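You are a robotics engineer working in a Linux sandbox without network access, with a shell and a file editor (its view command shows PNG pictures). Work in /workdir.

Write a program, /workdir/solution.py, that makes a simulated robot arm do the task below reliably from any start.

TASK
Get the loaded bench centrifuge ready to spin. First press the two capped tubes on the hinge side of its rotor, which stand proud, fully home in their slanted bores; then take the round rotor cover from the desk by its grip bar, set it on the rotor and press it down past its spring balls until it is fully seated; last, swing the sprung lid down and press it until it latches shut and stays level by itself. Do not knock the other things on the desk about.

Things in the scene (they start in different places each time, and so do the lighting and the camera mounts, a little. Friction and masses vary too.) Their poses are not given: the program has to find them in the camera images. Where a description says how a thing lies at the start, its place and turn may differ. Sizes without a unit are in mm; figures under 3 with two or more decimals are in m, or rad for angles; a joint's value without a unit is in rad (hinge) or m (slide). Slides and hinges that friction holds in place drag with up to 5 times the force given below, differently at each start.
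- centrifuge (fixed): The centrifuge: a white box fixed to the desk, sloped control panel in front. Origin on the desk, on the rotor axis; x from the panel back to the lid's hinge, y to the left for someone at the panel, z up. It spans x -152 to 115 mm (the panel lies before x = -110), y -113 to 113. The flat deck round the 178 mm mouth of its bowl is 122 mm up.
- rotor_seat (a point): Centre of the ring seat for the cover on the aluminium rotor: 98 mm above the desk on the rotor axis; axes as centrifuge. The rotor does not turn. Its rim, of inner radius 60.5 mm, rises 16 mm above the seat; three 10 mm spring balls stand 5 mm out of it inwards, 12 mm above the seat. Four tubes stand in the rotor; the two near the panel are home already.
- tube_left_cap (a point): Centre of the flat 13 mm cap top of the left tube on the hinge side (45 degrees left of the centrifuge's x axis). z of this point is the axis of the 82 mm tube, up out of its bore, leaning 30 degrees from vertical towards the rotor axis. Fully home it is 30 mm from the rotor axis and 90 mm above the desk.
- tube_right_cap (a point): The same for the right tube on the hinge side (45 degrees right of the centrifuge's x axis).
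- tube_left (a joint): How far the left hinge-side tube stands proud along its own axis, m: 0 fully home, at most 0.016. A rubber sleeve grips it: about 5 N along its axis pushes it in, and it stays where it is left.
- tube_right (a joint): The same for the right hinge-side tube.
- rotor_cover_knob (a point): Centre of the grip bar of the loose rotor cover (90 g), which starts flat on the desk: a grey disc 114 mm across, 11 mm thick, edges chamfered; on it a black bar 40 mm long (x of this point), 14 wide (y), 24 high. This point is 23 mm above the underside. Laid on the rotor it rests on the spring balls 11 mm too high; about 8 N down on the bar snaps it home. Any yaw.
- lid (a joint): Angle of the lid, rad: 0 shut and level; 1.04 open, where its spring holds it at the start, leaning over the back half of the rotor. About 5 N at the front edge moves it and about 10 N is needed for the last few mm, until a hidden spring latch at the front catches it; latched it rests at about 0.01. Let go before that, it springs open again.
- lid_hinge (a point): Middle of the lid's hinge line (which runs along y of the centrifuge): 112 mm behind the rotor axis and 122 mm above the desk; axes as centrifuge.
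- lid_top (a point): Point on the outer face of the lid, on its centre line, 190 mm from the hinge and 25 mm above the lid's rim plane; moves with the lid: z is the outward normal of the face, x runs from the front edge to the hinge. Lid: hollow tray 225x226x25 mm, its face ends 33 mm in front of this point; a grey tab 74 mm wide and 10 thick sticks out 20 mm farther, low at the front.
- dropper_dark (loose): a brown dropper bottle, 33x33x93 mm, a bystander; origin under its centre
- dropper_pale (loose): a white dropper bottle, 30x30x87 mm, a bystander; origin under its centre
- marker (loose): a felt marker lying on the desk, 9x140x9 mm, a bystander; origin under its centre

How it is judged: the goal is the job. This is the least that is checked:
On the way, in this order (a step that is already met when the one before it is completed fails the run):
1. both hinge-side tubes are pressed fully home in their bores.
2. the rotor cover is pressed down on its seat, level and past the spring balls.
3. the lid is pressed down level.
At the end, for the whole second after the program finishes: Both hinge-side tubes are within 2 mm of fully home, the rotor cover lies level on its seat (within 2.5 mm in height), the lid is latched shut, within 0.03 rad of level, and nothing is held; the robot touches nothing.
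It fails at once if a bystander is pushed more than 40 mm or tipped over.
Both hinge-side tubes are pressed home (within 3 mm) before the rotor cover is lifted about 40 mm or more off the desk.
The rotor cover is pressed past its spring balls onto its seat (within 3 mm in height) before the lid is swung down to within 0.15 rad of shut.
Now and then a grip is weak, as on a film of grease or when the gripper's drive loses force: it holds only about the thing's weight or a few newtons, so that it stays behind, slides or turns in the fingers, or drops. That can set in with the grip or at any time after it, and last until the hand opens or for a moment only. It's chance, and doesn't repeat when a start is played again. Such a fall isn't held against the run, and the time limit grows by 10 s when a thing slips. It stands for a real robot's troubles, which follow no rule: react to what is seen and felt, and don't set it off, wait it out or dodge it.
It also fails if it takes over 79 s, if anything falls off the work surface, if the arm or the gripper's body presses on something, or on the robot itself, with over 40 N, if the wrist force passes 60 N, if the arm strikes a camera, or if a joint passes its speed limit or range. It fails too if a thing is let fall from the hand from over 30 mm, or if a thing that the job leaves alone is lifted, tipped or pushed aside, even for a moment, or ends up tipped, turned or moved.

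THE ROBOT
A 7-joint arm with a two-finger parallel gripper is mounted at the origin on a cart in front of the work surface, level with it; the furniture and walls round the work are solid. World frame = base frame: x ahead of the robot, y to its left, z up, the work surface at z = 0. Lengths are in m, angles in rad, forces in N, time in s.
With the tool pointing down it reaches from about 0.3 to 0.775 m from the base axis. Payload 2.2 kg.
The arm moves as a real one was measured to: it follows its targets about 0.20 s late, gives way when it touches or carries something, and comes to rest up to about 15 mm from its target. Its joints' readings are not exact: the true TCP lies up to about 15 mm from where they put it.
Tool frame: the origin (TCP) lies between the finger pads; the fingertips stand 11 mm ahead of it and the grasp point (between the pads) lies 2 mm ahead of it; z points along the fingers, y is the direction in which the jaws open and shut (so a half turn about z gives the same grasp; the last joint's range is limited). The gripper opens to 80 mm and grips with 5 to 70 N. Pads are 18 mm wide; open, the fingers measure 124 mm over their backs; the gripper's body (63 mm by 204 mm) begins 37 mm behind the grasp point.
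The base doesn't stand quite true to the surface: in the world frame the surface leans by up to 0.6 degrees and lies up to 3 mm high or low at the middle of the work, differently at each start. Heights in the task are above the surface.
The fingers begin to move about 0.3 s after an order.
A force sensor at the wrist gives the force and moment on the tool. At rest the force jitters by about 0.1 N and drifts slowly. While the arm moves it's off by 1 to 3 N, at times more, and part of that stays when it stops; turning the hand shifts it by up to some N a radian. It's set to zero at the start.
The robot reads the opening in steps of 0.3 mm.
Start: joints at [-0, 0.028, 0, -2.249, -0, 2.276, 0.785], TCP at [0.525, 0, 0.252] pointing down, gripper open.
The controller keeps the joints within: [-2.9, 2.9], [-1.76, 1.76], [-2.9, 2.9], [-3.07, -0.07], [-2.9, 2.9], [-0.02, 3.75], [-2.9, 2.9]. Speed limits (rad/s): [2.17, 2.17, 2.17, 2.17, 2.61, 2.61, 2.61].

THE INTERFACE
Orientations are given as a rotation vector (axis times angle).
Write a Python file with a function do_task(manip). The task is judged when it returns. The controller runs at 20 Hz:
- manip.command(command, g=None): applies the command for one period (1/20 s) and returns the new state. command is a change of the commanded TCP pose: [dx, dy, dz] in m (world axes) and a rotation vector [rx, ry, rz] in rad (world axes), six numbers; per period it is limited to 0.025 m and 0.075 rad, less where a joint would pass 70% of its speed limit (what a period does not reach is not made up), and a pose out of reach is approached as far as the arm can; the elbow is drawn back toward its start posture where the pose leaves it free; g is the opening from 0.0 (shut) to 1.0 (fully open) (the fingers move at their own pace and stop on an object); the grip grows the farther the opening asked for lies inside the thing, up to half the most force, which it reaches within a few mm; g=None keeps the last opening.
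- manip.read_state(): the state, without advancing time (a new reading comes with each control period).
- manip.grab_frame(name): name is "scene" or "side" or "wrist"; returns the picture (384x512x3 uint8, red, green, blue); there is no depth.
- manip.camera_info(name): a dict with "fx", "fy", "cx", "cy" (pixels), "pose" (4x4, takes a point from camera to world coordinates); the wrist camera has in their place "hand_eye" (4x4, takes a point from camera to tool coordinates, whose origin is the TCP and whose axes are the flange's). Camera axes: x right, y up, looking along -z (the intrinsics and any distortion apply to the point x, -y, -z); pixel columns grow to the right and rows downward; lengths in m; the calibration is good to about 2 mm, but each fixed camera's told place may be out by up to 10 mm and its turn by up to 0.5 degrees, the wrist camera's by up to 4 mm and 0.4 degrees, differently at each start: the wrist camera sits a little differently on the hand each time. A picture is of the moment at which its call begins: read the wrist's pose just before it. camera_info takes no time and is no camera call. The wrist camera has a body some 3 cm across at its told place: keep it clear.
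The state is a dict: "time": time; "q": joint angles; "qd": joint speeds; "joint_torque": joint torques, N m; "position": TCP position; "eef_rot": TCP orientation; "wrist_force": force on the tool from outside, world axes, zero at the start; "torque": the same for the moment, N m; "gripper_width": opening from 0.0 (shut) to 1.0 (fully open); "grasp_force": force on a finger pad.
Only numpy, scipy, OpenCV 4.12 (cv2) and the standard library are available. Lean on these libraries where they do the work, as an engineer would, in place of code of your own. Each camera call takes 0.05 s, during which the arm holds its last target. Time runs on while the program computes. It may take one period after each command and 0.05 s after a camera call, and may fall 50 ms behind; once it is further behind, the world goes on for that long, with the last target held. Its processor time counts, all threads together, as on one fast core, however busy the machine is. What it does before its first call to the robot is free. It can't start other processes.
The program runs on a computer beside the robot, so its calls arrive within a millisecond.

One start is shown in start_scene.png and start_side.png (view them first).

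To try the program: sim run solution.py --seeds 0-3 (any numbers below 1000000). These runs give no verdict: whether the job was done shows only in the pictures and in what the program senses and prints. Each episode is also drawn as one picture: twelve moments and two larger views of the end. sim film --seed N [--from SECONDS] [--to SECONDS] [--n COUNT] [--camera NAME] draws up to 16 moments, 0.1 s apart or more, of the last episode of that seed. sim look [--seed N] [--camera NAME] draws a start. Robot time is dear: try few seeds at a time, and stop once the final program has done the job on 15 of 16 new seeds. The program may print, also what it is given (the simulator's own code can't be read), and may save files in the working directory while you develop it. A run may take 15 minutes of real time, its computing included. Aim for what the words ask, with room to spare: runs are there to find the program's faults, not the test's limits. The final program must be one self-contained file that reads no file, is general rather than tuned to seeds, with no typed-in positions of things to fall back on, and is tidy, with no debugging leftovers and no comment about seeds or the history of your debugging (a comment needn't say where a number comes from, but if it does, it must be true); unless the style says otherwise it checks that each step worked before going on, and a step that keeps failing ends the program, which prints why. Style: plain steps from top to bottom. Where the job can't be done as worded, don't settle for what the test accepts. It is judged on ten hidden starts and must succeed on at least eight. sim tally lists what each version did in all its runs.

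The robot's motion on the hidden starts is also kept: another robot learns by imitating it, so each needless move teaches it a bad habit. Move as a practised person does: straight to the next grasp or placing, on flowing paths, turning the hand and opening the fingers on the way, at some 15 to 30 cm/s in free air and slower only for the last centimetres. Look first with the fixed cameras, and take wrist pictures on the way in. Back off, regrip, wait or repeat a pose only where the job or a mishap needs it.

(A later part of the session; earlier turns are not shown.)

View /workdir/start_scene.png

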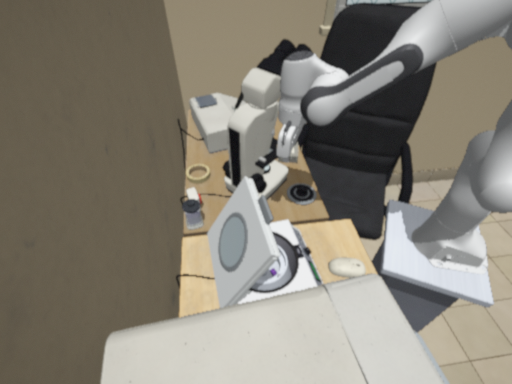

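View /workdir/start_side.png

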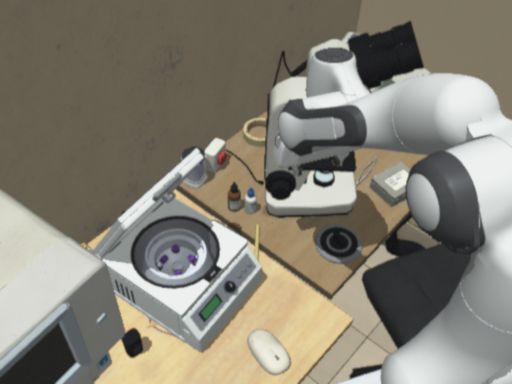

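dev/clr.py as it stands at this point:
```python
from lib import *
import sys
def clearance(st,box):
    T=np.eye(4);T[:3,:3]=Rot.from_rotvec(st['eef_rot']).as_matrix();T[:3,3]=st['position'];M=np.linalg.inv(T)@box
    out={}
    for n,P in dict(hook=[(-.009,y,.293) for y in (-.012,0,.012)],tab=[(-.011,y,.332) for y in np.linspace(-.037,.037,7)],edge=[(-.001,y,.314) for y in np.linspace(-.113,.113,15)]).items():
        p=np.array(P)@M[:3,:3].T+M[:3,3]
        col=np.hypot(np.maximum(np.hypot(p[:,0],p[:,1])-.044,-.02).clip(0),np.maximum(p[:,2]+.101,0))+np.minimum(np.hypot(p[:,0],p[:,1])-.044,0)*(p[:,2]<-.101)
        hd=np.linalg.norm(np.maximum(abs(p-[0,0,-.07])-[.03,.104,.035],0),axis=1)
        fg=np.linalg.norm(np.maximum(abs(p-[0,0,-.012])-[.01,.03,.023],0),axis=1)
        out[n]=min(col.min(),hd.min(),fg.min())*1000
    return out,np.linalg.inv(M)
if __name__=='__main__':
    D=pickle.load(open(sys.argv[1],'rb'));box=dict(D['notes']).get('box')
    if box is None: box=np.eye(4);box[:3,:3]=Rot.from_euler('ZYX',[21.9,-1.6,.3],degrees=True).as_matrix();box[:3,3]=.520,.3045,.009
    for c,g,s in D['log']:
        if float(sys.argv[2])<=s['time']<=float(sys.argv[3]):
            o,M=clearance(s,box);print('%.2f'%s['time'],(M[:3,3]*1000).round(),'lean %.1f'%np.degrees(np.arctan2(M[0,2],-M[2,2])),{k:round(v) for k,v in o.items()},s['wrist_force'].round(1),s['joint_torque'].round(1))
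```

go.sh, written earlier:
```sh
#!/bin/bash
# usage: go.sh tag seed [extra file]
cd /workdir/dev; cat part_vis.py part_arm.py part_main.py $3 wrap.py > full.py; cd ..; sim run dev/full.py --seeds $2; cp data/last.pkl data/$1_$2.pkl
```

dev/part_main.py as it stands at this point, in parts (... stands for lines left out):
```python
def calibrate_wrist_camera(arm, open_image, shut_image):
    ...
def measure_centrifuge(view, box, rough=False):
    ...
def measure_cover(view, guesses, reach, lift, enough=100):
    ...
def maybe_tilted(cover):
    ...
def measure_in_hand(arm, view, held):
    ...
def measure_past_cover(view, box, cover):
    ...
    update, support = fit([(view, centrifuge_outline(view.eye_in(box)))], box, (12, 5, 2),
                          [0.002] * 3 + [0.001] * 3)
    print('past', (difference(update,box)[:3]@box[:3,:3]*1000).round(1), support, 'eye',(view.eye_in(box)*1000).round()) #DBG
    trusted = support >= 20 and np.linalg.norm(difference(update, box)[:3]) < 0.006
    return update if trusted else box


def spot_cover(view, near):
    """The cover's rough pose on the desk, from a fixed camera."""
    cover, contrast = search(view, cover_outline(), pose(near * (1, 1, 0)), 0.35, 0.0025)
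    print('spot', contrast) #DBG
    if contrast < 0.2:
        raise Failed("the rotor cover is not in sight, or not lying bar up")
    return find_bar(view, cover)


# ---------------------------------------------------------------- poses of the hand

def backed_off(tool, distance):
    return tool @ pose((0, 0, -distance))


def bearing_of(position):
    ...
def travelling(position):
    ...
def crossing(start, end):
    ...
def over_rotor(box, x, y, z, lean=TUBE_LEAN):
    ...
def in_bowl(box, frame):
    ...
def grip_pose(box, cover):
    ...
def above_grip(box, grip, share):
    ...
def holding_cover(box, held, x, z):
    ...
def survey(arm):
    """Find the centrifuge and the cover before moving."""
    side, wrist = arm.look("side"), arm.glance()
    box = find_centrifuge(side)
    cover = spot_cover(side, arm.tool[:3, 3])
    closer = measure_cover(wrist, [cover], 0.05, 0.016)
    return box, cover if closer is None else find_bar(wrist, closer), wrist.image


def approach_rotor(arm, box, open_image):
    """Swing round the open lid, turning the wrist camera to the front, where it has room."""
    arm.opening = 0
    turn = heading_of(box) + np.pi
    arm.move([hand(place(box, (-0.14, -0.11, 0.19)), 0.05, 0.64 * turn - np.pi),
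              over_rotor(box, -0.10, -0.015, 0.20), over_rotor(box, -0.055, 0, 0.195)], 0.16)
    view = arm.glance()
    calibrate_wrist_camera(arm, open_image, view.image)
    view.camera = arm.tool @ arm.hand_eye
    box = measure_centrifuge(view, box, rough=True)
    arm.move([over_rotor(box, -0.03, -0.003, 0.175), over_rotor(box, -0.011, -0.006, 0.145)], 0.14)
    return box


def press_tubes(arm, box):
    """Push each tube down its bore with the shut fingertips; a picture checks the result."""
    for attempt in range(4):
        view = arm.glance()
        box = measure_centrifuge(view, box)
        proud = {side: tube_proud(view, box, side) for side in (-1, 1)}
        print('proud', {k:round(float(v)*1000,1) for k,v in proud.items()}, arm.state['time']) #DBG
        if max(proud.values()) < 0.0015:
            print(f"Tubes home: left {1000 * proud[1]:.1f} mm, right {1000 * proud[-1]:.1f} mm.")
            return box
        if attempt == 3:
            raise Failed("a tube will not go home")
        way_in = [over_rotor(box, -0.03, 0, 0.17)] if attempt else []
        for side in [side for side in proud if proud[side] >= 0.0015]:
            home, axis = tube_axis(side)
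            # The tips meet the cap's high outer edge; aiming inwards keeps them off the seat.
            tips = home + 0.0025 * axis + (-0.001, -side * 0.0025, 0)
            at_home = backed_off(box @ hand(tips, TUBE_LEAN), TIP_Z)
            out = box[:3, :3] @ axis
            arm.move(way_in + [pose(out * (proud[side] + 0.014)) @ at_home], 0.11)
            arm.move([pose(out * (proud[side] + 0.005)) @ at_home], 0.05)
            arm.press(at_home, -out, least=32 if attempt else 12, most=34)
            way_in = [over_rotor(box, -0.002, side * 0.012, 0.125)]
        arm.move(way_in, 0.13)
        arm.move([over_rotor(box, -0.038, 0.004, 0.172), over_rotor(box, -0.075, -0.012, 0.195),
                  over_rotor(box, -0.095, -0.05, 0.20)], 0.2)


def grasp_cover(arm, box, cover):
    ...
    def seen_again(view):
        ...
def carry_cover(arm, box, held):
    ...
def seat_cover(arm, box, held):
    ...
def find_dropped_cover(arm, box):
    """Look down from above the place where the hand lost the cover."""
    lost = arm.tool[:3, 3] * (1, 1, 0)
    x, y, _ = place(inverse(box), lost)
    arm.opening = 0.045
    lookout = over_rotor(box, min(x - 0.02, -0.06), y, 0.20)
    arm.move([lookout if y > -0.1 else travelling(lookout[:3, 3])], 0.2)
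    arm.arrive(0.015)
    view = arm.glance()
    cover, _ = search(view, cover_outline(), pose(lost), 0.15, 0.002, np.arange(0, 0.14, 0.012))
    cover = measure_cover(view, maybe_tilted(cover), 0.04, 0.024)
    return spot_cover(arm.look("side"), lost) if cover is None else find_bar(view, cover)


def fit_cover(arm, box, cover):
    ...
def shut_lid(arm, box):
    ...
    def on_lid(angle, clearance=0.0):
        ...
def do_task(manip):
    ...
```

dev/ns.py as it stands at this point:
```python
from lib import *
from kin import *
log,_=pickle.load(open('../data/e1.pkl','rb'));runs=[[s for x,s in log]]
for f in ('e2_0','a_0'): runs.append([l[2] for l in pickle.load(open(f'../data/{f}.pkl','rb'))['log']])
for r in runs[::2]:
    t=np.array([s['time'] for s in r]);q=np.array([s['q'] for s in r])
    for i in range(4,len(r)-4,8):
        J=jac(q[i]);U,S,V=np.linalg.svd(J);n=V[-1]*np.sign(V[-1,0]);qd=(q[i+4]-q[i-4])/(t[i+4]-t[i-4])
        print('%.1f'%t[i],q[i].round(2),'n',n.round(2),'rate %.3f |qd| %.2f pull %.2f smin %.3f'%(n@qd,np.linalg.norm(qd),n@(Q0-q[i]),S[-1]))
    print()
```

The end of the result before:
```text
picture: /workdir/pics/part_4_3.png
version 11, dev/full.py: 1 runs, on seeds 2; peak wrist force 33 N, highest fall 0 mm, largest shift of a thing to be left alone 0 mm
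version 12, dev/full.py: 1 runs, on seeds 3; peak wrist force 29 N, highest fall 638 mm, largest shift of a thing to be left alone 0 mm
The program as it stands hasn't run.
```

```bash
cd /workdir/dev && ./go.sh sB 4 hB.py; ./go.sh sF 5 hF.py
```

```text
seed 4: ran (27.35 s, 0.15 s of it while the program computed)
  peaks (forces smoothed over 0.04 s; joint_speed as a share of its limit): {'wrist_N': 31.39, 'joint_speed': 0.51}
  printed:
    spot 0.3296688199043274
    cover [521.    0.6   2.3] [ 6.   -0.33 -0.73] 176
    he [-0.3 -0.  -1.6] 47
    box [523.  304.6   9.8] [22.92 -1.43 -0.08] 75 eye [-201.  -26.  265.]
    box [520.9 306.8   8.5] [23.08 -1.2   0.24] 105 eye [-139.  -27.  238.]
    proud {-1: 10.6, 1: 12.1} 3.75
      press end 5.25 f=18.0 short=1.1 [ 1.1 -1.3  0.9]
      press end 7.15 f=25.3 short=0.8 [-0.   0.9  0.5]
    box [521.3 306.1   8.6] [23.03 -1.15  0.14] 111 eye [-143.  -25.  242.]
    proud {-1: 0.2, 1: 0.6} 8.15
    Tubes home: left 0.6 mm, right 0.2 mm.
    cover [522.4   3.4   6.9] [15.02 -1.46 -0.54] 153
    bar 18.0
    cover [521.4   3.6   7.5] [18.02 -1.84 -0.71] 144
    grasp 11.35 [2.9 0.8 1. ] 0.014572919254658385 4.652287753560813 [-0.28  0.56  0.25 -2.52 -0.    3.53 -2.66]
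    HOOK 12.0 [-0.1393 -0.2733  0.0605]
    The cover is not in the hand; looking for it.
    cover [458.1   8.5   5.2] [ 0.   -1.6  -0.07] 174
    cover [457.4   8.6   5.5] [ 3.   -1.51 -0.02] 170
    bar 6.0
    cover [456.2   9.1   6.6] [ 6.   -1.59 -0.21] 169
    grasp 15.95 [ 0.6  0.6 -0. ] 0.014572919254658385 0.45298908837139606 [-0.12  0.5   0.11 -2.71 -0.02  3.67 -2.48]
    cover [471.4 273.2 161.1] [23.58  5.04 -0.11] 80
      tcp in cover [-1.3 -0.2 28.8] lean 25.1 gap 13.6
    past [-0.1  0.   0.2] 49 eye [-149.  -35.  237.]
      press end 20.10 f=14.1 short=-0.7 [ 0.3 -1.8 -0. ]
    box [521.7 306.3   8.7] [22.98 -1.19  0.18] 106 eye [-149.  -23.  262.]
    cover [520.  305.3 106.1] [22.98 -1.97  0.17] 153
    seated [-0.   0.1 97.4] 0.8 21.45
    Cover seated: -0.6 mm, tilted 0.8 degrees.
      press end 25.15 f=13.2 short=-0.4 [ 2.9 -0.3  0. ]
    lid [ 0.353  -0.3559  0.0863] 25.95
    Lid latched: +0.1 N on the lifted fingers.
seed 4 drawn, picture: /workdir/pics/film_24_4.png
1 run
seed 5: ran (29.35 s, 0.15 s of it while the program computed)
  peaks (forces smoothed over 0.04 s; joint_speed as a share of its limit): {'wrist_N': 29.44, 'joint_speed': 0.6}
  printed:
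    spot 0.6805063486099243
    cover [464.7 -90.   -3.8] [ 6.   -0.68 -0.59] 169
    he [-2.3 -0.9 -0.6] 48
    box [498.1 350.    7.1] [25.51 -1.88  0.61] 86 eye [-190.  -26.  268.]
    box [494.9 352.3   6.4] [25.82 -1.57  0.92] 82 eye [-133.  -29.  237.]
    proud {-1: 10.4, 1: 8.0} 3.8
      press end 5.45 f=23.4 short=0.4 [ 0.9 -1.1  0.7]
      press end 7.25 f=23.7 short=0.7 [-0.7  1.4  0.7]
    box [495.8 351.6   6.5] [25.64 -1.62  0.87] 105 eye [-141.  -27.  242.]
    proud {-1: 0.3, 1: -0.9} 8.25
    Tubes home: left -0.9 mm, right 0.3 mm.
    cover [465.1 -86.8  -0.5] [ 9.01 -1.79  0.07] 169
    bar 12.0
    cover [464.  -86.9   0.4] [12.01 -1.79 -0.03] 168
    grasp 12.25 [2.  0.5 0.2] 0.014572919254658385 7.18625902283644 [-0.52  0.55  0.27 -2.66 -0.04  3.63 -2.66]
    cover [446.1 317.7 155.4] [37.36  4.01  2.19] 85
      tcp in cover [-1.1  0.  29.6] lean 25.1 gap 13.6
    past [-0.3  0.2 -0. ] 61 eye [-146.  -33.  234.]
    HOOK 15.5 [-0.0364 -0.0005  0.1686]
    The cover is not in the hand; looking for it.
    cover [484.7 353.9 109.4] [ 0.71 10.16  8.  ] 149
    cover [485.7 351.9 109.7] [39.39  3.21 12.46] 163
    bar 60.0
    cover [485.4 351.2 109. ] [59.9  -1.31 12.74] 160
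    grasp 19.55 [1.9 3.2 1.1] 0.014572919254658385 6.911341785744298 [ 0.16  0.41  0.51 -2.34  0.49  3.22 -2.77]
    cover [483.6 350.1 110.9] [58.74 -2.23 12.68] 86
      tcp in cover [-3.1  1.5 31.1] lean 32.3 gap 13.6
    past [ 0.  -3.3 -1.9] 9 eye [-105.  -41.  171.]
      press end 22.15 f=15.3 short=0.7 [-0.7 -1.2 -0. ]
    box [496.  351.7   6.4] [25.54 -1.57  0.94] 105 eye [-153.  -20.  265.]
    cover [494.5 349.5 103.7] [25.53 -2.22  1.12] 143
    seated [ 0.4  0.3 97.3] 0.7 23.5
    Cover seated: -0.7 mm, tilted 0.7 degrees.
      press end 27.25 f=13.5 short=-0.6 [1.8 1.  0.1]
    lid [ 1.0561  0.4307 -0.1453] 27.95
    Lid latched: -0.1 N on the lifted fingers.
seed 5 drawn, picture: /workdir/pics/film_25_5.png
1 run
```

View /workdir/pics/film_25_5.png

```bash
cd /workdir/dev && python3 plot.py ../data/sF_5.pkl 14 29; python3 clr.py ../data/sF_5.pkl 15 24 | tail -30; cd ..; sim tally | tail -3
```

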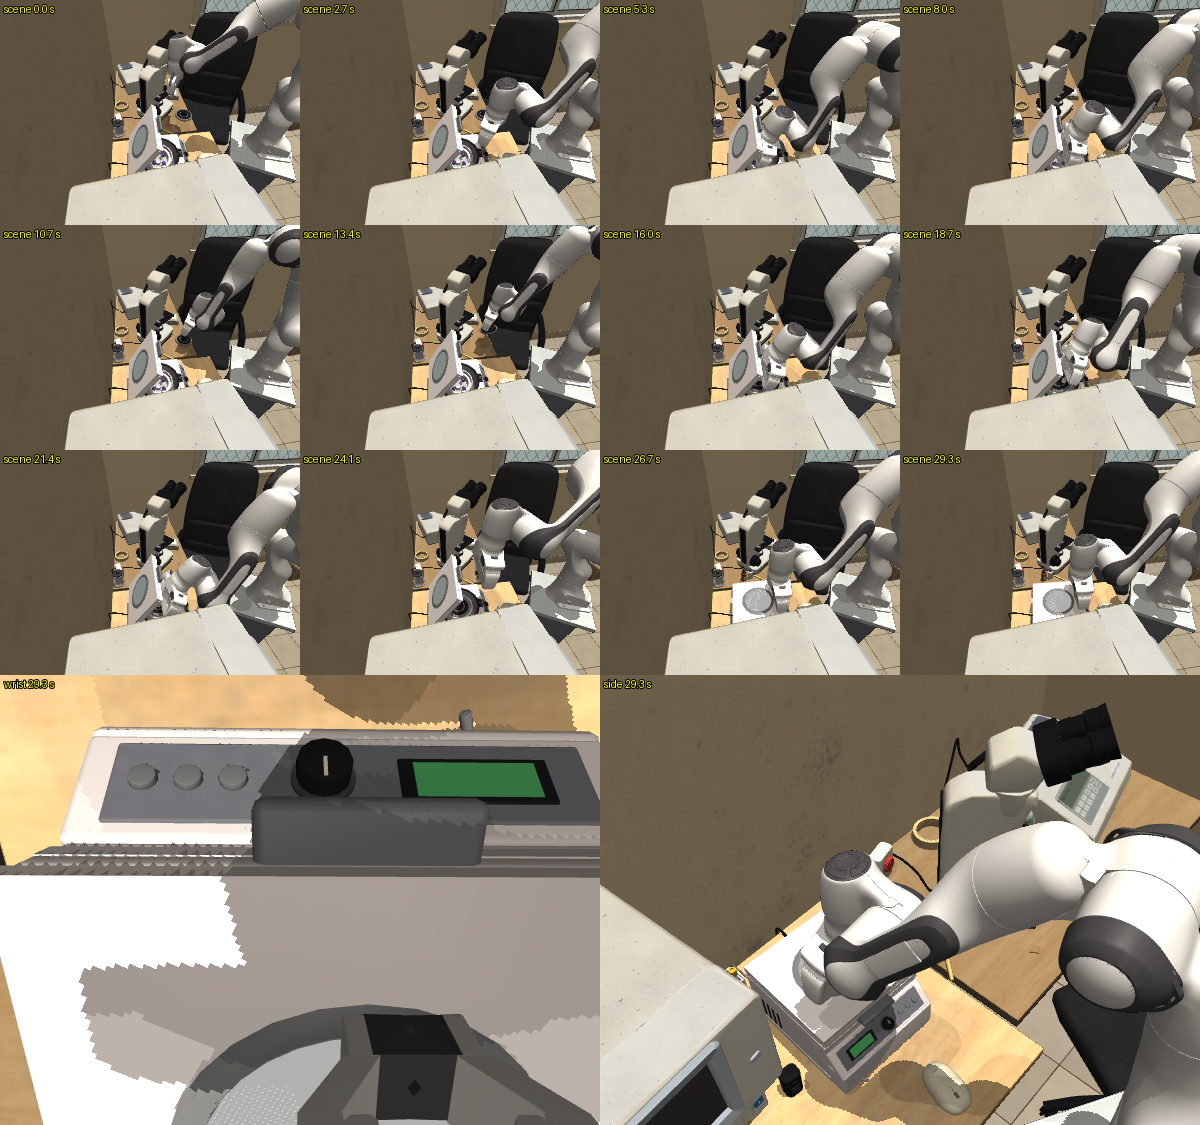

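```text
22.50 [ -4.   0. 130.] lean 32.1 {'hook': 38, 'tab': 57, 'edge': 56} [-0.2 -2.7  0.2] [  0.4 -35.9  -3.2  15.9  -0.9   2.5   0.4]
22.55 [ -4.  -0. 130.] lean 31.9 {'hook': 38, 'tab': 57, 'edge': 56} [ 0.2 -2.9 -0.2] [  0.6 -35.9  -2.9  15.9  -1.1   2.5   0.4]
22.60 [ -4.  -1. 130.] lean 31.8 {'hook': 38, 'tab': 56, 'edge': 55} [ 0.1 -2.9  0.1] [  0.7 -35.8  -2.9  15.9  -1.3   2.5   0.3]
22.65 [ -4.  -1. 130.] lean 31.9 {'hook': 37, 'tab': 56, 'edge': 55} [ 0.1 -2.7  0.1] [  0.8 -36.1  -2.9  15.6  -1.1   2.5   0.4]
22.70 [ -3.  -1. 130.] lean 31.9 {'hook': 37, 'tab': 56, 'edge': 55} [ 0.1 -2.6 -0.3] [  0.9 -37.1  -2.9  15.3  -1.1   2.5   0.4]
22.75 [ -3.  -1. 131.] lean 31.9 {'hook': 37, 'tab': 56, 'edge': 55} [ 0.5 -2.5 -0.4] [  1.1 -37.7  -3.1  14.6  -1.    2.4   0.4]
22.80 [ -4.  -2. 131.] lean 31.7 {'hook': 37, 'tab': 55, 'edge': 54} [ 0.4 -2.4 -0.3] [  1.5 -37.9  -3.1  14.5  -1.    2.4   0.4]
22.85 [ -5.  -2. 132.] lean 31.2 {'hook': 36, 'tab': 55, 'edge': 54} [ 0.1 -2.6 -0.6] [  1.7 -38.2  -3.1  15.   -1.1   2.3   0.4]
22.90 [ -7.  -2. 133.] lean 30.5 {'hook': 35, 'tab': 54, 'edge': 53} [-0.1 -2.5 -0.7] [  2.  -38.3  -3.1  15.4  -1.1   2.5   0.5]
22.95 [ -9.  -2. 135.] lean 29.5 {'hook': 34, 'tab': 52, 'edge': 51} [ 0.1 -2.2 -1.3] [  2.1 -38.1  -3.3  15.7  -1.1   2.6   0.5]
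23.00 [-12.  -2. 138.] lean 28.4 {'hook': 32, 'tab': 49, 'edge': 49} [ 0.6 -2.7 -1.5] [  1.9 -37.6  -3.4  15.8  -1.2   2.6   0.4]
23.05 [-15.  -2. 143.] lean 27.4 {'hook': 30, 'tab': 46, 'edge': 47} [ 0.8 -2.7 -1.2] [  1.7 -36.7  -3.4  15.7  -1.1   2.5   0.5]
23.10 [-18.  -1. 149.] lean 26.3 {'hook': 28, 'tab': 43, 'edge': 44} [ 1.1 -3.  -1.1] [  1.2 -35.6  -3.5  15.6  -1.1   2.6   0.5]
23.15 [-21.   1. 156.] lean 25.3 {'hook': 26, 'tab': 40, 'edge': 42} [ 0.2 -2.3 -0.7] [  0.8 -34.5  -3.4  15.6  -1.2   2.4   0.5]
23.20 [-26.   2. 163.] lean 24.2 {'hook': 24, 'tab': 38, 'edge': 40} [ 0.4 -2.1 -0.1] [  0.3 -33.3  -3.5  15.8  -1.1   2.3   0.4]
23.25 [-31.   4. 171.] lean 23.0 {'hook': 24, 'tab': 37, 'edge': 40} [-0.3 -2.3  0.2] [ -0.3 -32.1  -3.5  16.2  -0.9   2.3   0.5]
23.30 [-37.   6. 178.] lean 21.6 {'hook': 25, 'tab': 37, 'edge': 40} [-0.8 -1.9 -0.6] [ -0.7 -30.8  -3.3  16.6  -0.8   2.3   0.4]
23.35 [-44.   7. 185.] lean 20.2 {'hook': 28, 'tab': 38, 'edge': 41} [ 0.1 -2.3  0.1] [ -0.8 -29.7  -3.1  17.1  -0.7   2.3   0.4]
23.40 [-50.   7. 192.] lean 18.8 {'hook': 33, 'tab': 38, 'edge': 42} [ 0.6 -2.4  0.1] [ -0.6 -28.8  -2.8  17.5  -0.8   2.4   0.3]
23.45 [-56.   6. 199.] lean 17.5 {'hook': 39, 'tab': 39, 'edge': 44} [ 1.  -2.6 -0.6] [ -0.7 -27.9  -1.9  18.1  -0.7   2.4   0.4]
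23.50 [-62.   5. 207.] lean 16.4 {'hook': 45, 'tab': 40, 'edge': 47} [ 0.5 -1.7 -0.3] [ -0.9 -27.1  -1.2  18.5  -0.7   2.3   0.4]
23.60 [-70.   2. 224.] lean 14.9 {'hook': 46, 'tab': 42, 'edge': 56} [-1.1 -2.9  0. ] [ -0.7 -24.5   0.6  18.5  -0.6   2.4   0.3]
23.65 [-72.   1. 233.] lean 14.6 {'hook': 46, 'tab': 45, 'edge': 59} [-0.3 -2.8 -0.4] [ -0.4 -23.4   1.3  18.8  -0.8   2.1   0.4]
23.70 [-74.  -0. 241.] lean 14.3 {'hook': 46, 'tab': 49, 'edge': 59} [-0.2 -2.9 -0.3] [ -0.1 -23.1   1.9  20.8  -0.7   2.2   0.4]
23.75 [-76.  -1. 248.] lean 14.1 {'hook': 47, 'tab': 53, 'edge': 59} [ 0.2 -3.4 -0.4] [ -0.1 -22.9   2.1  21.9  -0.8   2.    0.5]
23.80 [-77.  -2. 255.] lean 13.7 {'hook': 47, 'tab': 53, 'edge': 58} [ 0.6 -3.2 -1.1] [ -0.  -23.4   2.3  22.5  -0.7   2.1   0.4]
23.85 [-78.  -1. 262.] lean 13.2 {'hook': 48, 'tab': 51, 'edge': 56} [ 0.6 -2.6 -1.3] [  0.1 -23.7   2.2  23.1  -0.6   2.1   0.1]
23.90 [-78.  -1. 269.] lean 12.4 {'hook': 50, 'tab': 49, 'edge': 55} [ 0.2 -2.1 -0.6] [ -0.4 -24.1   1.9  23.4   0.3   2.1  -0. ]
23.95 [-78.  -0. 278.] lean 11.5 {'hook': 52, 'tab': 46, 'edge': 54} [-0.5 -2.8 -0.4] [ -0.8 -24.2   1.7  23.6   1.1   2.1  -0.1]
24.00 [-76.  -0. 287.] lean 10.5 {'hook': 56, 'tab': 42, 'edge': 54} [-0.  -2.5 -0.2] [ -0.9 -24.3   1.7  23.7   1.6   2.1  -0.2]
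version 13, dev/full.py: 1 runs, on seeds 4; peak wrist force 31 N, highest fall 48 mm, largest shift of a thing to be left alone 0 mm
version 14, dev/full.py: 1 runs, on seeds 5; peak wrist force 29 N, highest fall 11 mm, largest shift of a thing to be left alone 0 mm
The program as it stands hasn't run.
```

```bash
cd /workdir/dev && cat part_vis.py part_arm.py part_main.py | grep -v '#DBG' > /workdir/solution.py && cd .. && python3 - <<'E'
import ast,re
s=open('solution.py').read()
t=ast.parse(s)
names=[n.id for n in ast.walk(t) if isinstance(n,ast.Name)]+[n.attr for n in ast.walk(t) if isinstance(n,ast.Attribute)]
from collections import Counter
c=Counter(names)
for n in ast.walk(t):
    if isinstance(n,(ast.FunctionDef,ast.ClassDef)) and c[n.name]==0: print('unused def',n.name)
print('once:',[k for k,v in c.items() if v==1 and k.isupper()])
for f in ast.walk(t):
    if isinstance(f,ast.FunctionDef):
        st={n.id for n in ast.walk(f) if isinstance(n,ast.Name) and isinstance(n.ctx,ast.Store)}|{a.arg for a in f.args.args}
        ld={n.id for n in ast.walk(f) if isinstance(n,ast.Name) and isinstance(n.ctx,ast.Load)}
        u=st-ld-{'_','self'}
        if u: print(f.name,u)
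print([ (i+1,len(l)) for i,l in enumerate(s.split('\n')) if len(l)>100], len(s.split('\n')))
E
python3 dev/fake.py 0 2>&1 | tail -20
```

```text
unused def do_task
unused def __init__
unused def __init__
once: ['INTER_LINEAR', 'TM_CCORR', 'COLOR_RGB2GRAY', 'CC_STAT_AREA']
[] 840
Traceback (most recent call last):
  File "/workdir/dev/fake.py", line 4, in <module>
    src=''.join(open(f).read() for f in ('part_vis.py','part_arm.py','part_main.py'))
  File "/workdir/dev/fake.py", line 4, in <genexpr>
    src=''.join(open(f).read() for f in ('part_vis.py','part_arm.py','part_main.py'))
                ~~~~^^^
FileNotFoundError: [Errno 2] No such file or directory: 'part_vis.py'
```

```bash
cd /workdir/dev && python3 fake.py 0 2>&1 | tail -12; cat cap.py; python3 - <<'E'
import pickle,sys,numpy as np
sys.path.insert(0,'/workdir')
import solution as S
d=pickle.load(open('/workdir/data/cap_0.pkl','rb'))
print(type(d), d.keys() if isinstance(d,dict) else len(d))
E
```

```text
(0.52, 0.305, 22, 0.53, 0, 30) [24, 8, 38, 21, 16] T 17.6 min [-0.27 -0.14 -2.67 -0.45 -2.67] max [0.61 0.24 0.19 3.46] qd [0.82 0.82 0.7  1.22] lim 1.00 approach_rotor grip [-0.27  0.24  0.03 -2.67] tube [ 0.46 -0.01 -0.42]
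(0.52, 0.305, 22, 0.52, -0.1, 30) [24, 8, 38, 23, 17] T 18.4 min [-0.5  -0.23 -2.7  -0.45 -2.76] max [0.61 0.29 0.3  3.46] qd [0.98 0.95 0.83 1.22] lim 1.00 approach_rotor grip [-0.49  0.29  0.12 -2.76] tube [ 0.46 -0.01 -0.42]
(0.46, 0.365, 22, 0.455, -0.1, 30) [24, 8, 40, 20, 14] T 19.7 min [-0.66 -0.4  -2.75 -0.68 -2.86] max [0.78 0.43 0.5  3.59] qd [1.03 1.1  1.04 1.19] lim 1.00 approach_rotor grip [-0.66  0.43  0.21 -2.86] tube [ 0.65 -0.08 -0.66]
(0.46, 0.365, 22, 0.455, -0.1, -30) [24, 8, 40, 17, 11] T 19.1 min [-0.14 -0.39 -2.74 -0.68 -2.65] max [0.78 0.21 0.53 3.59] qd [0.82 1.02 1.   1.19] lim 1.00 approach_rotor grip [-0.12  0.08  0.53 -2.45] tube [ 0.65 -0.08 -0.66]
(0.46, 0.365, 22, 0.455, 0, -30) [24, 8, 40, 19, 13] T 18.2 min [ 0.   -0.28 -2.73 -0.68 -2.55] max [0.8  0.21 0.43 3.6 ] qd [0.73 0.89 0.94 1.19] lim 1.00 approach_rotor grip [ 0.15  0.01  0.43 -2.34] tube [ 0.65 -0.08 -0.66]
(0.46, 0.365, 22, 0.53, 0, 30) [24, 8, 40, 21, 16] T 18.6 min [-0.32 -0.28 -2.7  -0.68 -2.81] max [0.8  0.31 0.35 3.46] qd [1.03 0.99 0.95 1.19] lim 1.00 approach_rotor grip [-0.32  0.31  0.17 -2.8 ] tube [ 0.65 -0.08 -0.66]
(0.46, 0.365, 22, 0.52, -0.1, 30) [24, 8, 40, 23, 17] T 19.4 min [-0.54 -0.38 -2.75 -0.68 -2.88] max [0.77 0.36 0.47 3.46] qd [0.98 0.95 1.   1.19] lim 1.00 approach_rotor grip [-0.53  0.35  0.25 -2.88] tube [ 0.65 -0.08 -0.66]
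(0.56, 0.31, 37, 0.455, -0.1, 30) [25, 8, 38, 21, 15] T 18.4 min [-0.43  0.   -2.71 -0.25 -2.59] max [0.32 0.42 0.04 3.59] qd [0.44 0.33 0.41 1.28] lim 1.00 approach_rotor grip [-0.42  0.12 -0.15 -2.51] tube [ 0.2   0.25 -0.23]
(0.56, 0.31, 37, 0.455, -0.1, -30) [25, 8, 38, 17, 11] T 18.6 min [-0.29 -0.24 -2.7  -0.25 -2.58] max [0.32 0.43 0.17 3.56] qd [0.87 0.79 0.63 1.28] lim 1.00 approach_rotor grip [ 0.13 -0.24  0.16 -2.07] tube [ 0.2   0.25 -0.23]
(0.56, 0.31, 37, 0.455, 0, -30) [25, 8, 38, 19, 13] T 17.9 min [-0.2  -0.31 -2.73 -0.25 -2.57] max [0.41 0.44 0.09 3.58] qd [1.16 1.19 0.81 1.28] lim 1.00 approach_rotor grip [ 0.4  -0.31  0.09 -1.99] tube [ 0.2   0.25 -0.23]
(0.56, 0.31, 37, 0.53, 0, 30) [25, 8, 38, 21, 15] T 17.7 min [-0.19  0.   -2.65 -0.25 -2.57] max [0.32 0.42 0.04 3.46] qd [0.38 0.33 0.42 1.28] lim 1.00 approach_rotor grip [-0.18  0.1  -0.23 -2.42] tube [ 0.2   0.25 -0.23]
(0.56, 0.31, 37, 0.52, -0.1, 30) [25, 8, 38, 23, 17] T 18.2 min [-0.41  0.   -2.67 -0.25 -2.59] max [0.32 0.42 0.04 3.46] qd [0.43 0.33 0.36 1.28] lim 1.00 approach_rotor grip [-0.41  0.15 -0.14 -2.51] tube [ 0.2   0.25 -0.23]
import numpy as np, pickle, time, os, glob
def do_task(manip):
    d={}
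    d['state']=manip.read_state()
    for n in ('scene','side','wrist'):
        d[n]=manip.grab_frame(n); d[n+'_info']=manip.camera_info(n)
    k=len(glob.glob('/workdir/data/cap_*.pkl'))
    import hashlib
    h=hashlib.md5(d['side'].tobytes()).hexdigest()[:6]
    print(h, os.getcwd())
    np.set_printoptions(precision=4,suppress=True)
    pickle.dump(d,open('cap_%s.pkl'%h,'wb'))
<class 'dict'> dict_keys(['state', 'scene', 'scene_info', 'side', 'side_info', 'wrist', 'wrist_info'])
```

```bash
cd /workdir && python3 - <<'E'
import pickle,sys,numpy as np,time
import solution as S
for k in range(12):
    d=pickle.load(open(f'data/cap_{k}.pkl','rb'))
    side=S.View(d['side'],d['side_info'],np.array(d['side_info']['pose']))
    tool=S.tool_pose(d['state'])
    w=S.View(d['wrist'],d['wrist_info'],tool@np.array(d['wrist_info']['hand_eye']))
    c,ct=S.search(side,S.cover_outline(),S.pose(tool[:3,3]*(1,1,0)),0.35,0.0025)
    t=time.time()
    c2,ct2=S.search(w,S.cover_outline(),S.pose(tool[:3,3]*(1,1,0)),0.2,0.002,np.linspace(-.016,.016,5))
    t=time.time()-t
    b=S.find_centrifuge(side)
    _,cb=S.search(side,S.centrifuge_outline(side.eye_in(b)),b,0.01,0.0025)
    print(k,'side %.2f'%ct,(c[:2,3]*1000).round(),'wrist %.2f'%ct2,(c2[:2,3]*1000).round(),'box %.2f'%cb,'grey %.0f'%side.grey.mean(),'%.3f'%t)
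E
```

```text
0 side 0.51 [470. -42.] wrist 1.05 [487. -62.] box 0.59 grey 148 0.023
1 side 0.57 [515. -17.] wrist 0.90 [525. -18.] box 0.63 grey 144 0.020
2 side 0.65 [465. -47.] wrist 1.24 [461. -70.] box 0.81 grey 141 0.025
3 side 0.53 [463. -27.] wrist 1.01 [463. -30.] box 0.75 grey 143 0.018
4 side 0.33 [505.  13.] wrist 0.91 [521.   0.] box 0.47 grey 138 0.018
5 side 0.68 [455. -77.] wrist 1.09 [467. -88.] box 0.79 grey 130 0.018
6 side 0.64 [513. -35.] wrist 1.28 [511. -44.] box 0.89 grey 140 0.019
7 side 0.31 [473. -10.] wrist 1.02 [479. -24.] box 0.78 grey 127 0.018
8 side 0.41 [460. -93.] wrist 1.19 [467. -84.] box 0.57 grey 139 0.017
9 side 0.50 [465. -62.] wrist 1.01 [479. -94.] box 0.33 grey 138 0.018
10 side 0.44 [498. -75.] wrist 0.99 [505. -98.] box 0.41 grey 154 0.017
11 side 0.39 [470.   0.] wrist 1.12 [463. -14.] box 0.57 grey 148 0.019
```

```bash
cd /workdir/dev && cp ../solution.py old_solution.py && python3 - <<'E'
m=open('part_main.py').read()
a=m.index('def spot_cover'); b=m.index('# ---------------------------------------------------------------- poses of the hand')
m=m[:a]+'''def find_cover(arm, view, near, highest):
    """The cover's pose from a wrist picture or, failing that, roughly from the side camera."""
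    desk, outline = pose(near * (1, 1, 0)), cover_outline()
    cover, _ = search(view, outline, desk, 0.15, 0.002, np.arange(-0.012, highest, 0.012))
    cover = measure_cover(view, maybe_tilted(cover), 0.04, 0.024)
    if cover is None:
        view = arm.look("side")
        cover, contrast = search(view, outline, desk, 0.35, 0.0025)
        if contrast < 0.2:
            raise Failed("the rotor cover is not in sight, or not lying bar up")
    return find_bar(view, cover)


'''+m[b:]
m=m.replace('''    side, wrist = arm.look("side"), arm.glance()
    box = find_centrifuge(side)
    cover = spot_cover(side, arm.tool[:3, 3])
    closer = measure_cover(wrist, [cover], 0.05, 0.016)
    return box, cover if closer is None else find_bar(wrist, closer), wrist.image
''','''    side, wrist = arm.look("side"), arm.glance()
    return find_centrifuge(side), find_cover(arm, wrist, arm.tool[:3, 3], 0.02), wrist.image
''')
m=m.replace('''    lost = arm.tool[:3, 3] * (1, 1, 0)
''','''    lost = arm.tool[:3, 3]
''')
m=m.replace('''    view = arm.glance()
    cover, _ = search(view, cover_outline(), pose(lost), 0.15, 0.002, np.arange(0, 0.14, 0.012))
    cover = measure_cover(view, maybe_tilted(cover), 0.04, 0.024)
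    return spot_cover(arm.look("side"), lost) if cover is None else find_bar(view, cover)
''','''    return find_cover(arm, arm.glance(), lost, 0.14)
''')
open('part_main.py','w').write(m)
E
cat part_vis.py part_arm.py part_main.py | grep -v '#DBG' > /workdir/solution.py; cd /workdir; python3 - <<'E'
import pickle,sys,numpy as np,time
sys.path.insert(0,'dev')
import solution as S, old_solution as O
class M:
    def __init__(s,d): s.d=d
    def read_state(s): return s.d['state']
    def grab_frame(s,n): return s.d[n]
    def camera_info(s,n): return s.d[n+'_info']
for k in range(12):
    d=pickle.load(open(f'data/cap_{k}.pkl','rb'))
    o=[]
    for X in (O,S):
        t=time.time(); b,c,_=X.survey(X.Arm(M(d))); o+= [(c[:3,3]*1000).round(1), np.degrees(X.heading_of(c)).round(), '%.3f'%(time.time()-t)]
    print(k,*o)
# dropped-cover pictures
for f in ('sB_4','sF_5','sD_6','sA_2'):
    D=pickle.load(open(f'data/{f}.pkl','rb'))
    for p in D['pics']:
        if p['name']!='wrist' or not 12<p['state']['time']<19 or p['state']['gripper_width']<0.4: continue
        a=S.Arm(M({'state':p['state'],'wrist':p['img'],'wrist_info':p['info']}))
        try:
            c=S.find_cover(a,a.glance(),a.tool[:3,3],0.14); print(f,p['state']['time'],(c[:3,3]*1000).round(1),np.degrees(S.heading_of(c)).round())
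        except KeyError: print(f,p['state']['time'],'-> side')
E
```

```text
0 [488.5 -61.6   3.9] 27.0 0.045 [488.5 -61.6   3.9] 27.0 0.036
1 [525.4 -17.4   2.8] 18.0 0.039 [525.4 -17.4   2.7] 18.0 0.036
2 [459.9 -70.7  -1.2] 3.0 0.040 [459.8 -70.8  -1.4] 3.0 0.036
3 [466.3 -29.7  -1.5] -6.0 0.042 [466.3 -29.7  -1.5] -6.0 0.036
4 [521.1   0.6   2.3] 15.0 0.043 [521.1   0.6   2.3] 15.0 0.036
5 [464.7 -90.   -3.9] 9.0 0.042 [464.7 -90.   -3.9] 9.0 0.036
6 [511.3 -45.    7.2] -27.0 0.042 [511.3 -45.    7.2] -27.0 0.036
7 [480.6 -24.8   1.6] -18.0 0.042 [480.6 -24.8   1.6] -18.0 0.037
8 [467.6 -83.3   3.2] -15.0 0.041 [467.5 -83.4   3.1] -15.0 0.035
9 [480.7 -93.3   3.3] -3.0 0.043 [480.8 -93.1   3.7] -3.0 0.035
10 [505.4 -98.3   1.1] 24.0 0.043 [505.3 -98.5   0.7] 24.0 0.037
11 [462.6 -14.1  -2.4] -9.0 0.043 [462.6 -14.2  -2.6] -9.0 0.039
sB_4 13.55 [458.    8.5   3.6] 3.0
sB_4 14.2 [457.4   8.6   3.9] 6.0
sB_4 14.6 [456.3   9.1   5. ] 3.0
sF_5 17.0 [482.5 353.9 108.1] 22.0
sF_5 18.0 [483.7 352.1 108.2] 58.0
sF_5 18.3 [483.3 351.4 107.6] 57.0
sD_6 15.65 [456.7 345.6 119.7] 49.0
sD_6 16.05 [457.7 346.1 119.1] 15.0
sD_6 16.25 [456.6 346.4 118.3] 6.0
sA_2 13.6083 [471.1 -70.2   0.6] -0.0
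sA_2 14.1083 [470.9 -69.7   0.7] -0.0
sA_2 14.5083 [469.2 -69.5   2.1] -0.0
sA_2 17.6583 [465.  -71.5   0.6] -3.0
sA_2 18.0583 [463.2 -71.3   1.9] -6.0
```

```bash
cd /workdir && sim run solution.py --seeds 100-103
```

```text
seed 100: ran (23.2 s, 0.05 s of it while the program computed)
  peaks (forces smoothed over 0.04 s; joint_speed as a share of its limit): {'wrist_N': 29.52, 'joint_speed': 0.48}
  printed:
    Tubes home: left -0.9 mm, right -2.9 mm.
    Cover seated: +0.0 mm, tilted 0.6 degrees.
    Lid latched: -0.3 N on the lifted fingers.
seed 101: ran (23.0 s, 0.05 s of it while the program computed)
  peaks (forces smoothed over 0.04 s; joint_speed as a share of its limit): {'wrist_N': 28.32, 'joint_speed': 0.57}
  printed:
    Tubes home: left -1.5 mm, right 0.2 mm.
    Cover seated: -0.8 mm, tilted 0.6 degrees.
    Lid latched: -0.2 N on the lifted fingers.
seed 102: ran (22.8 s, 0.05 s of it while the program computed)
  peaks (forces smoothed over 0.04 s; joint_speed as a share of its limit): {'wrist_N': 26.4, 'joint_speed': 0.45}
  printed:
    Tubes home: left 0.2 mm, right -0.3 mm.
    Cover seated: -0.7 mm, tilted 0.7 degrees.
    Lid latched: -0.3 N on the lifted fingers.
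seed 103: ran (23.3 s, 0.05 s of it while the program computed)
  peaks (forces smoothed over 0.04 s; joint_speed as a share of its limit): {'wrist_N': 29.12, 'joint_speed': 0.52}
  printed:
    Tubes home: left 0.5 mm, right 0.3 mm.
    Cover seated: -0.6 mm, tilted 0.6 degrees.
    Lid latched: -0.1 N on the lifted fingers.
seed 100 drawn, picture: /workdir/pics/film_29_100.png
seed 101 drawn, picture: /workdir/pics/film_29_101.png
seed 102 drawn, picture: /workdir/pics/film_29_102.png
seed 103 drawn, picture: /workdir/pics/film_29_103.png
4 run
```

```bash
cd /workdir && sim film --seed 100 --from 8.0 --to 8.3 --n 4 --camera wrist
```

View /workdir/pics/film_29_100.png

```text
picture: /workdir/pics/part_5_100.png
```

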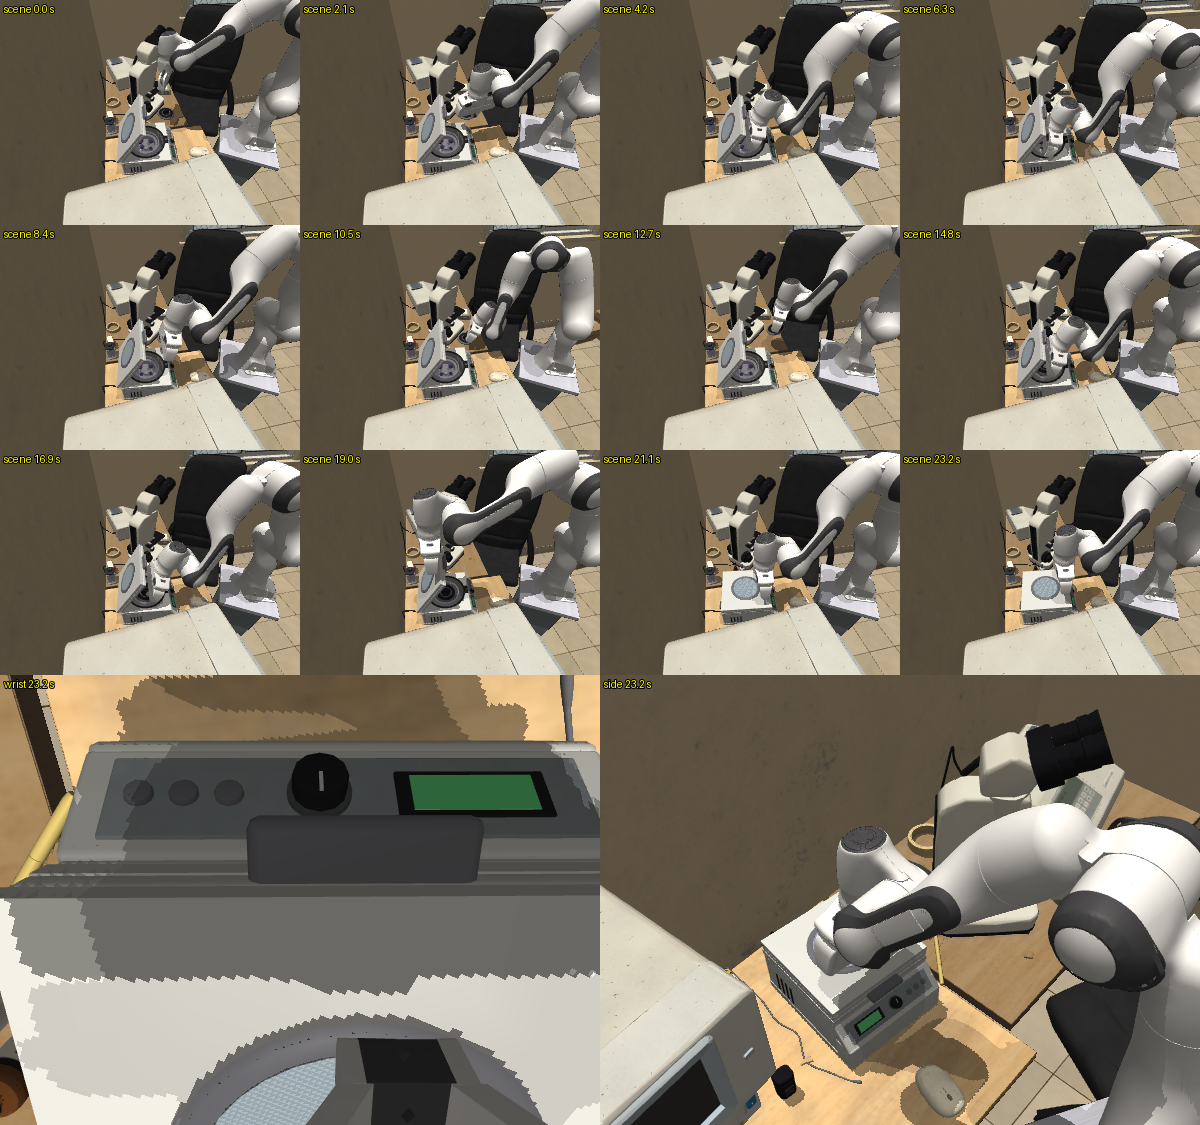

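View /workdir/pics/part_5_100.png

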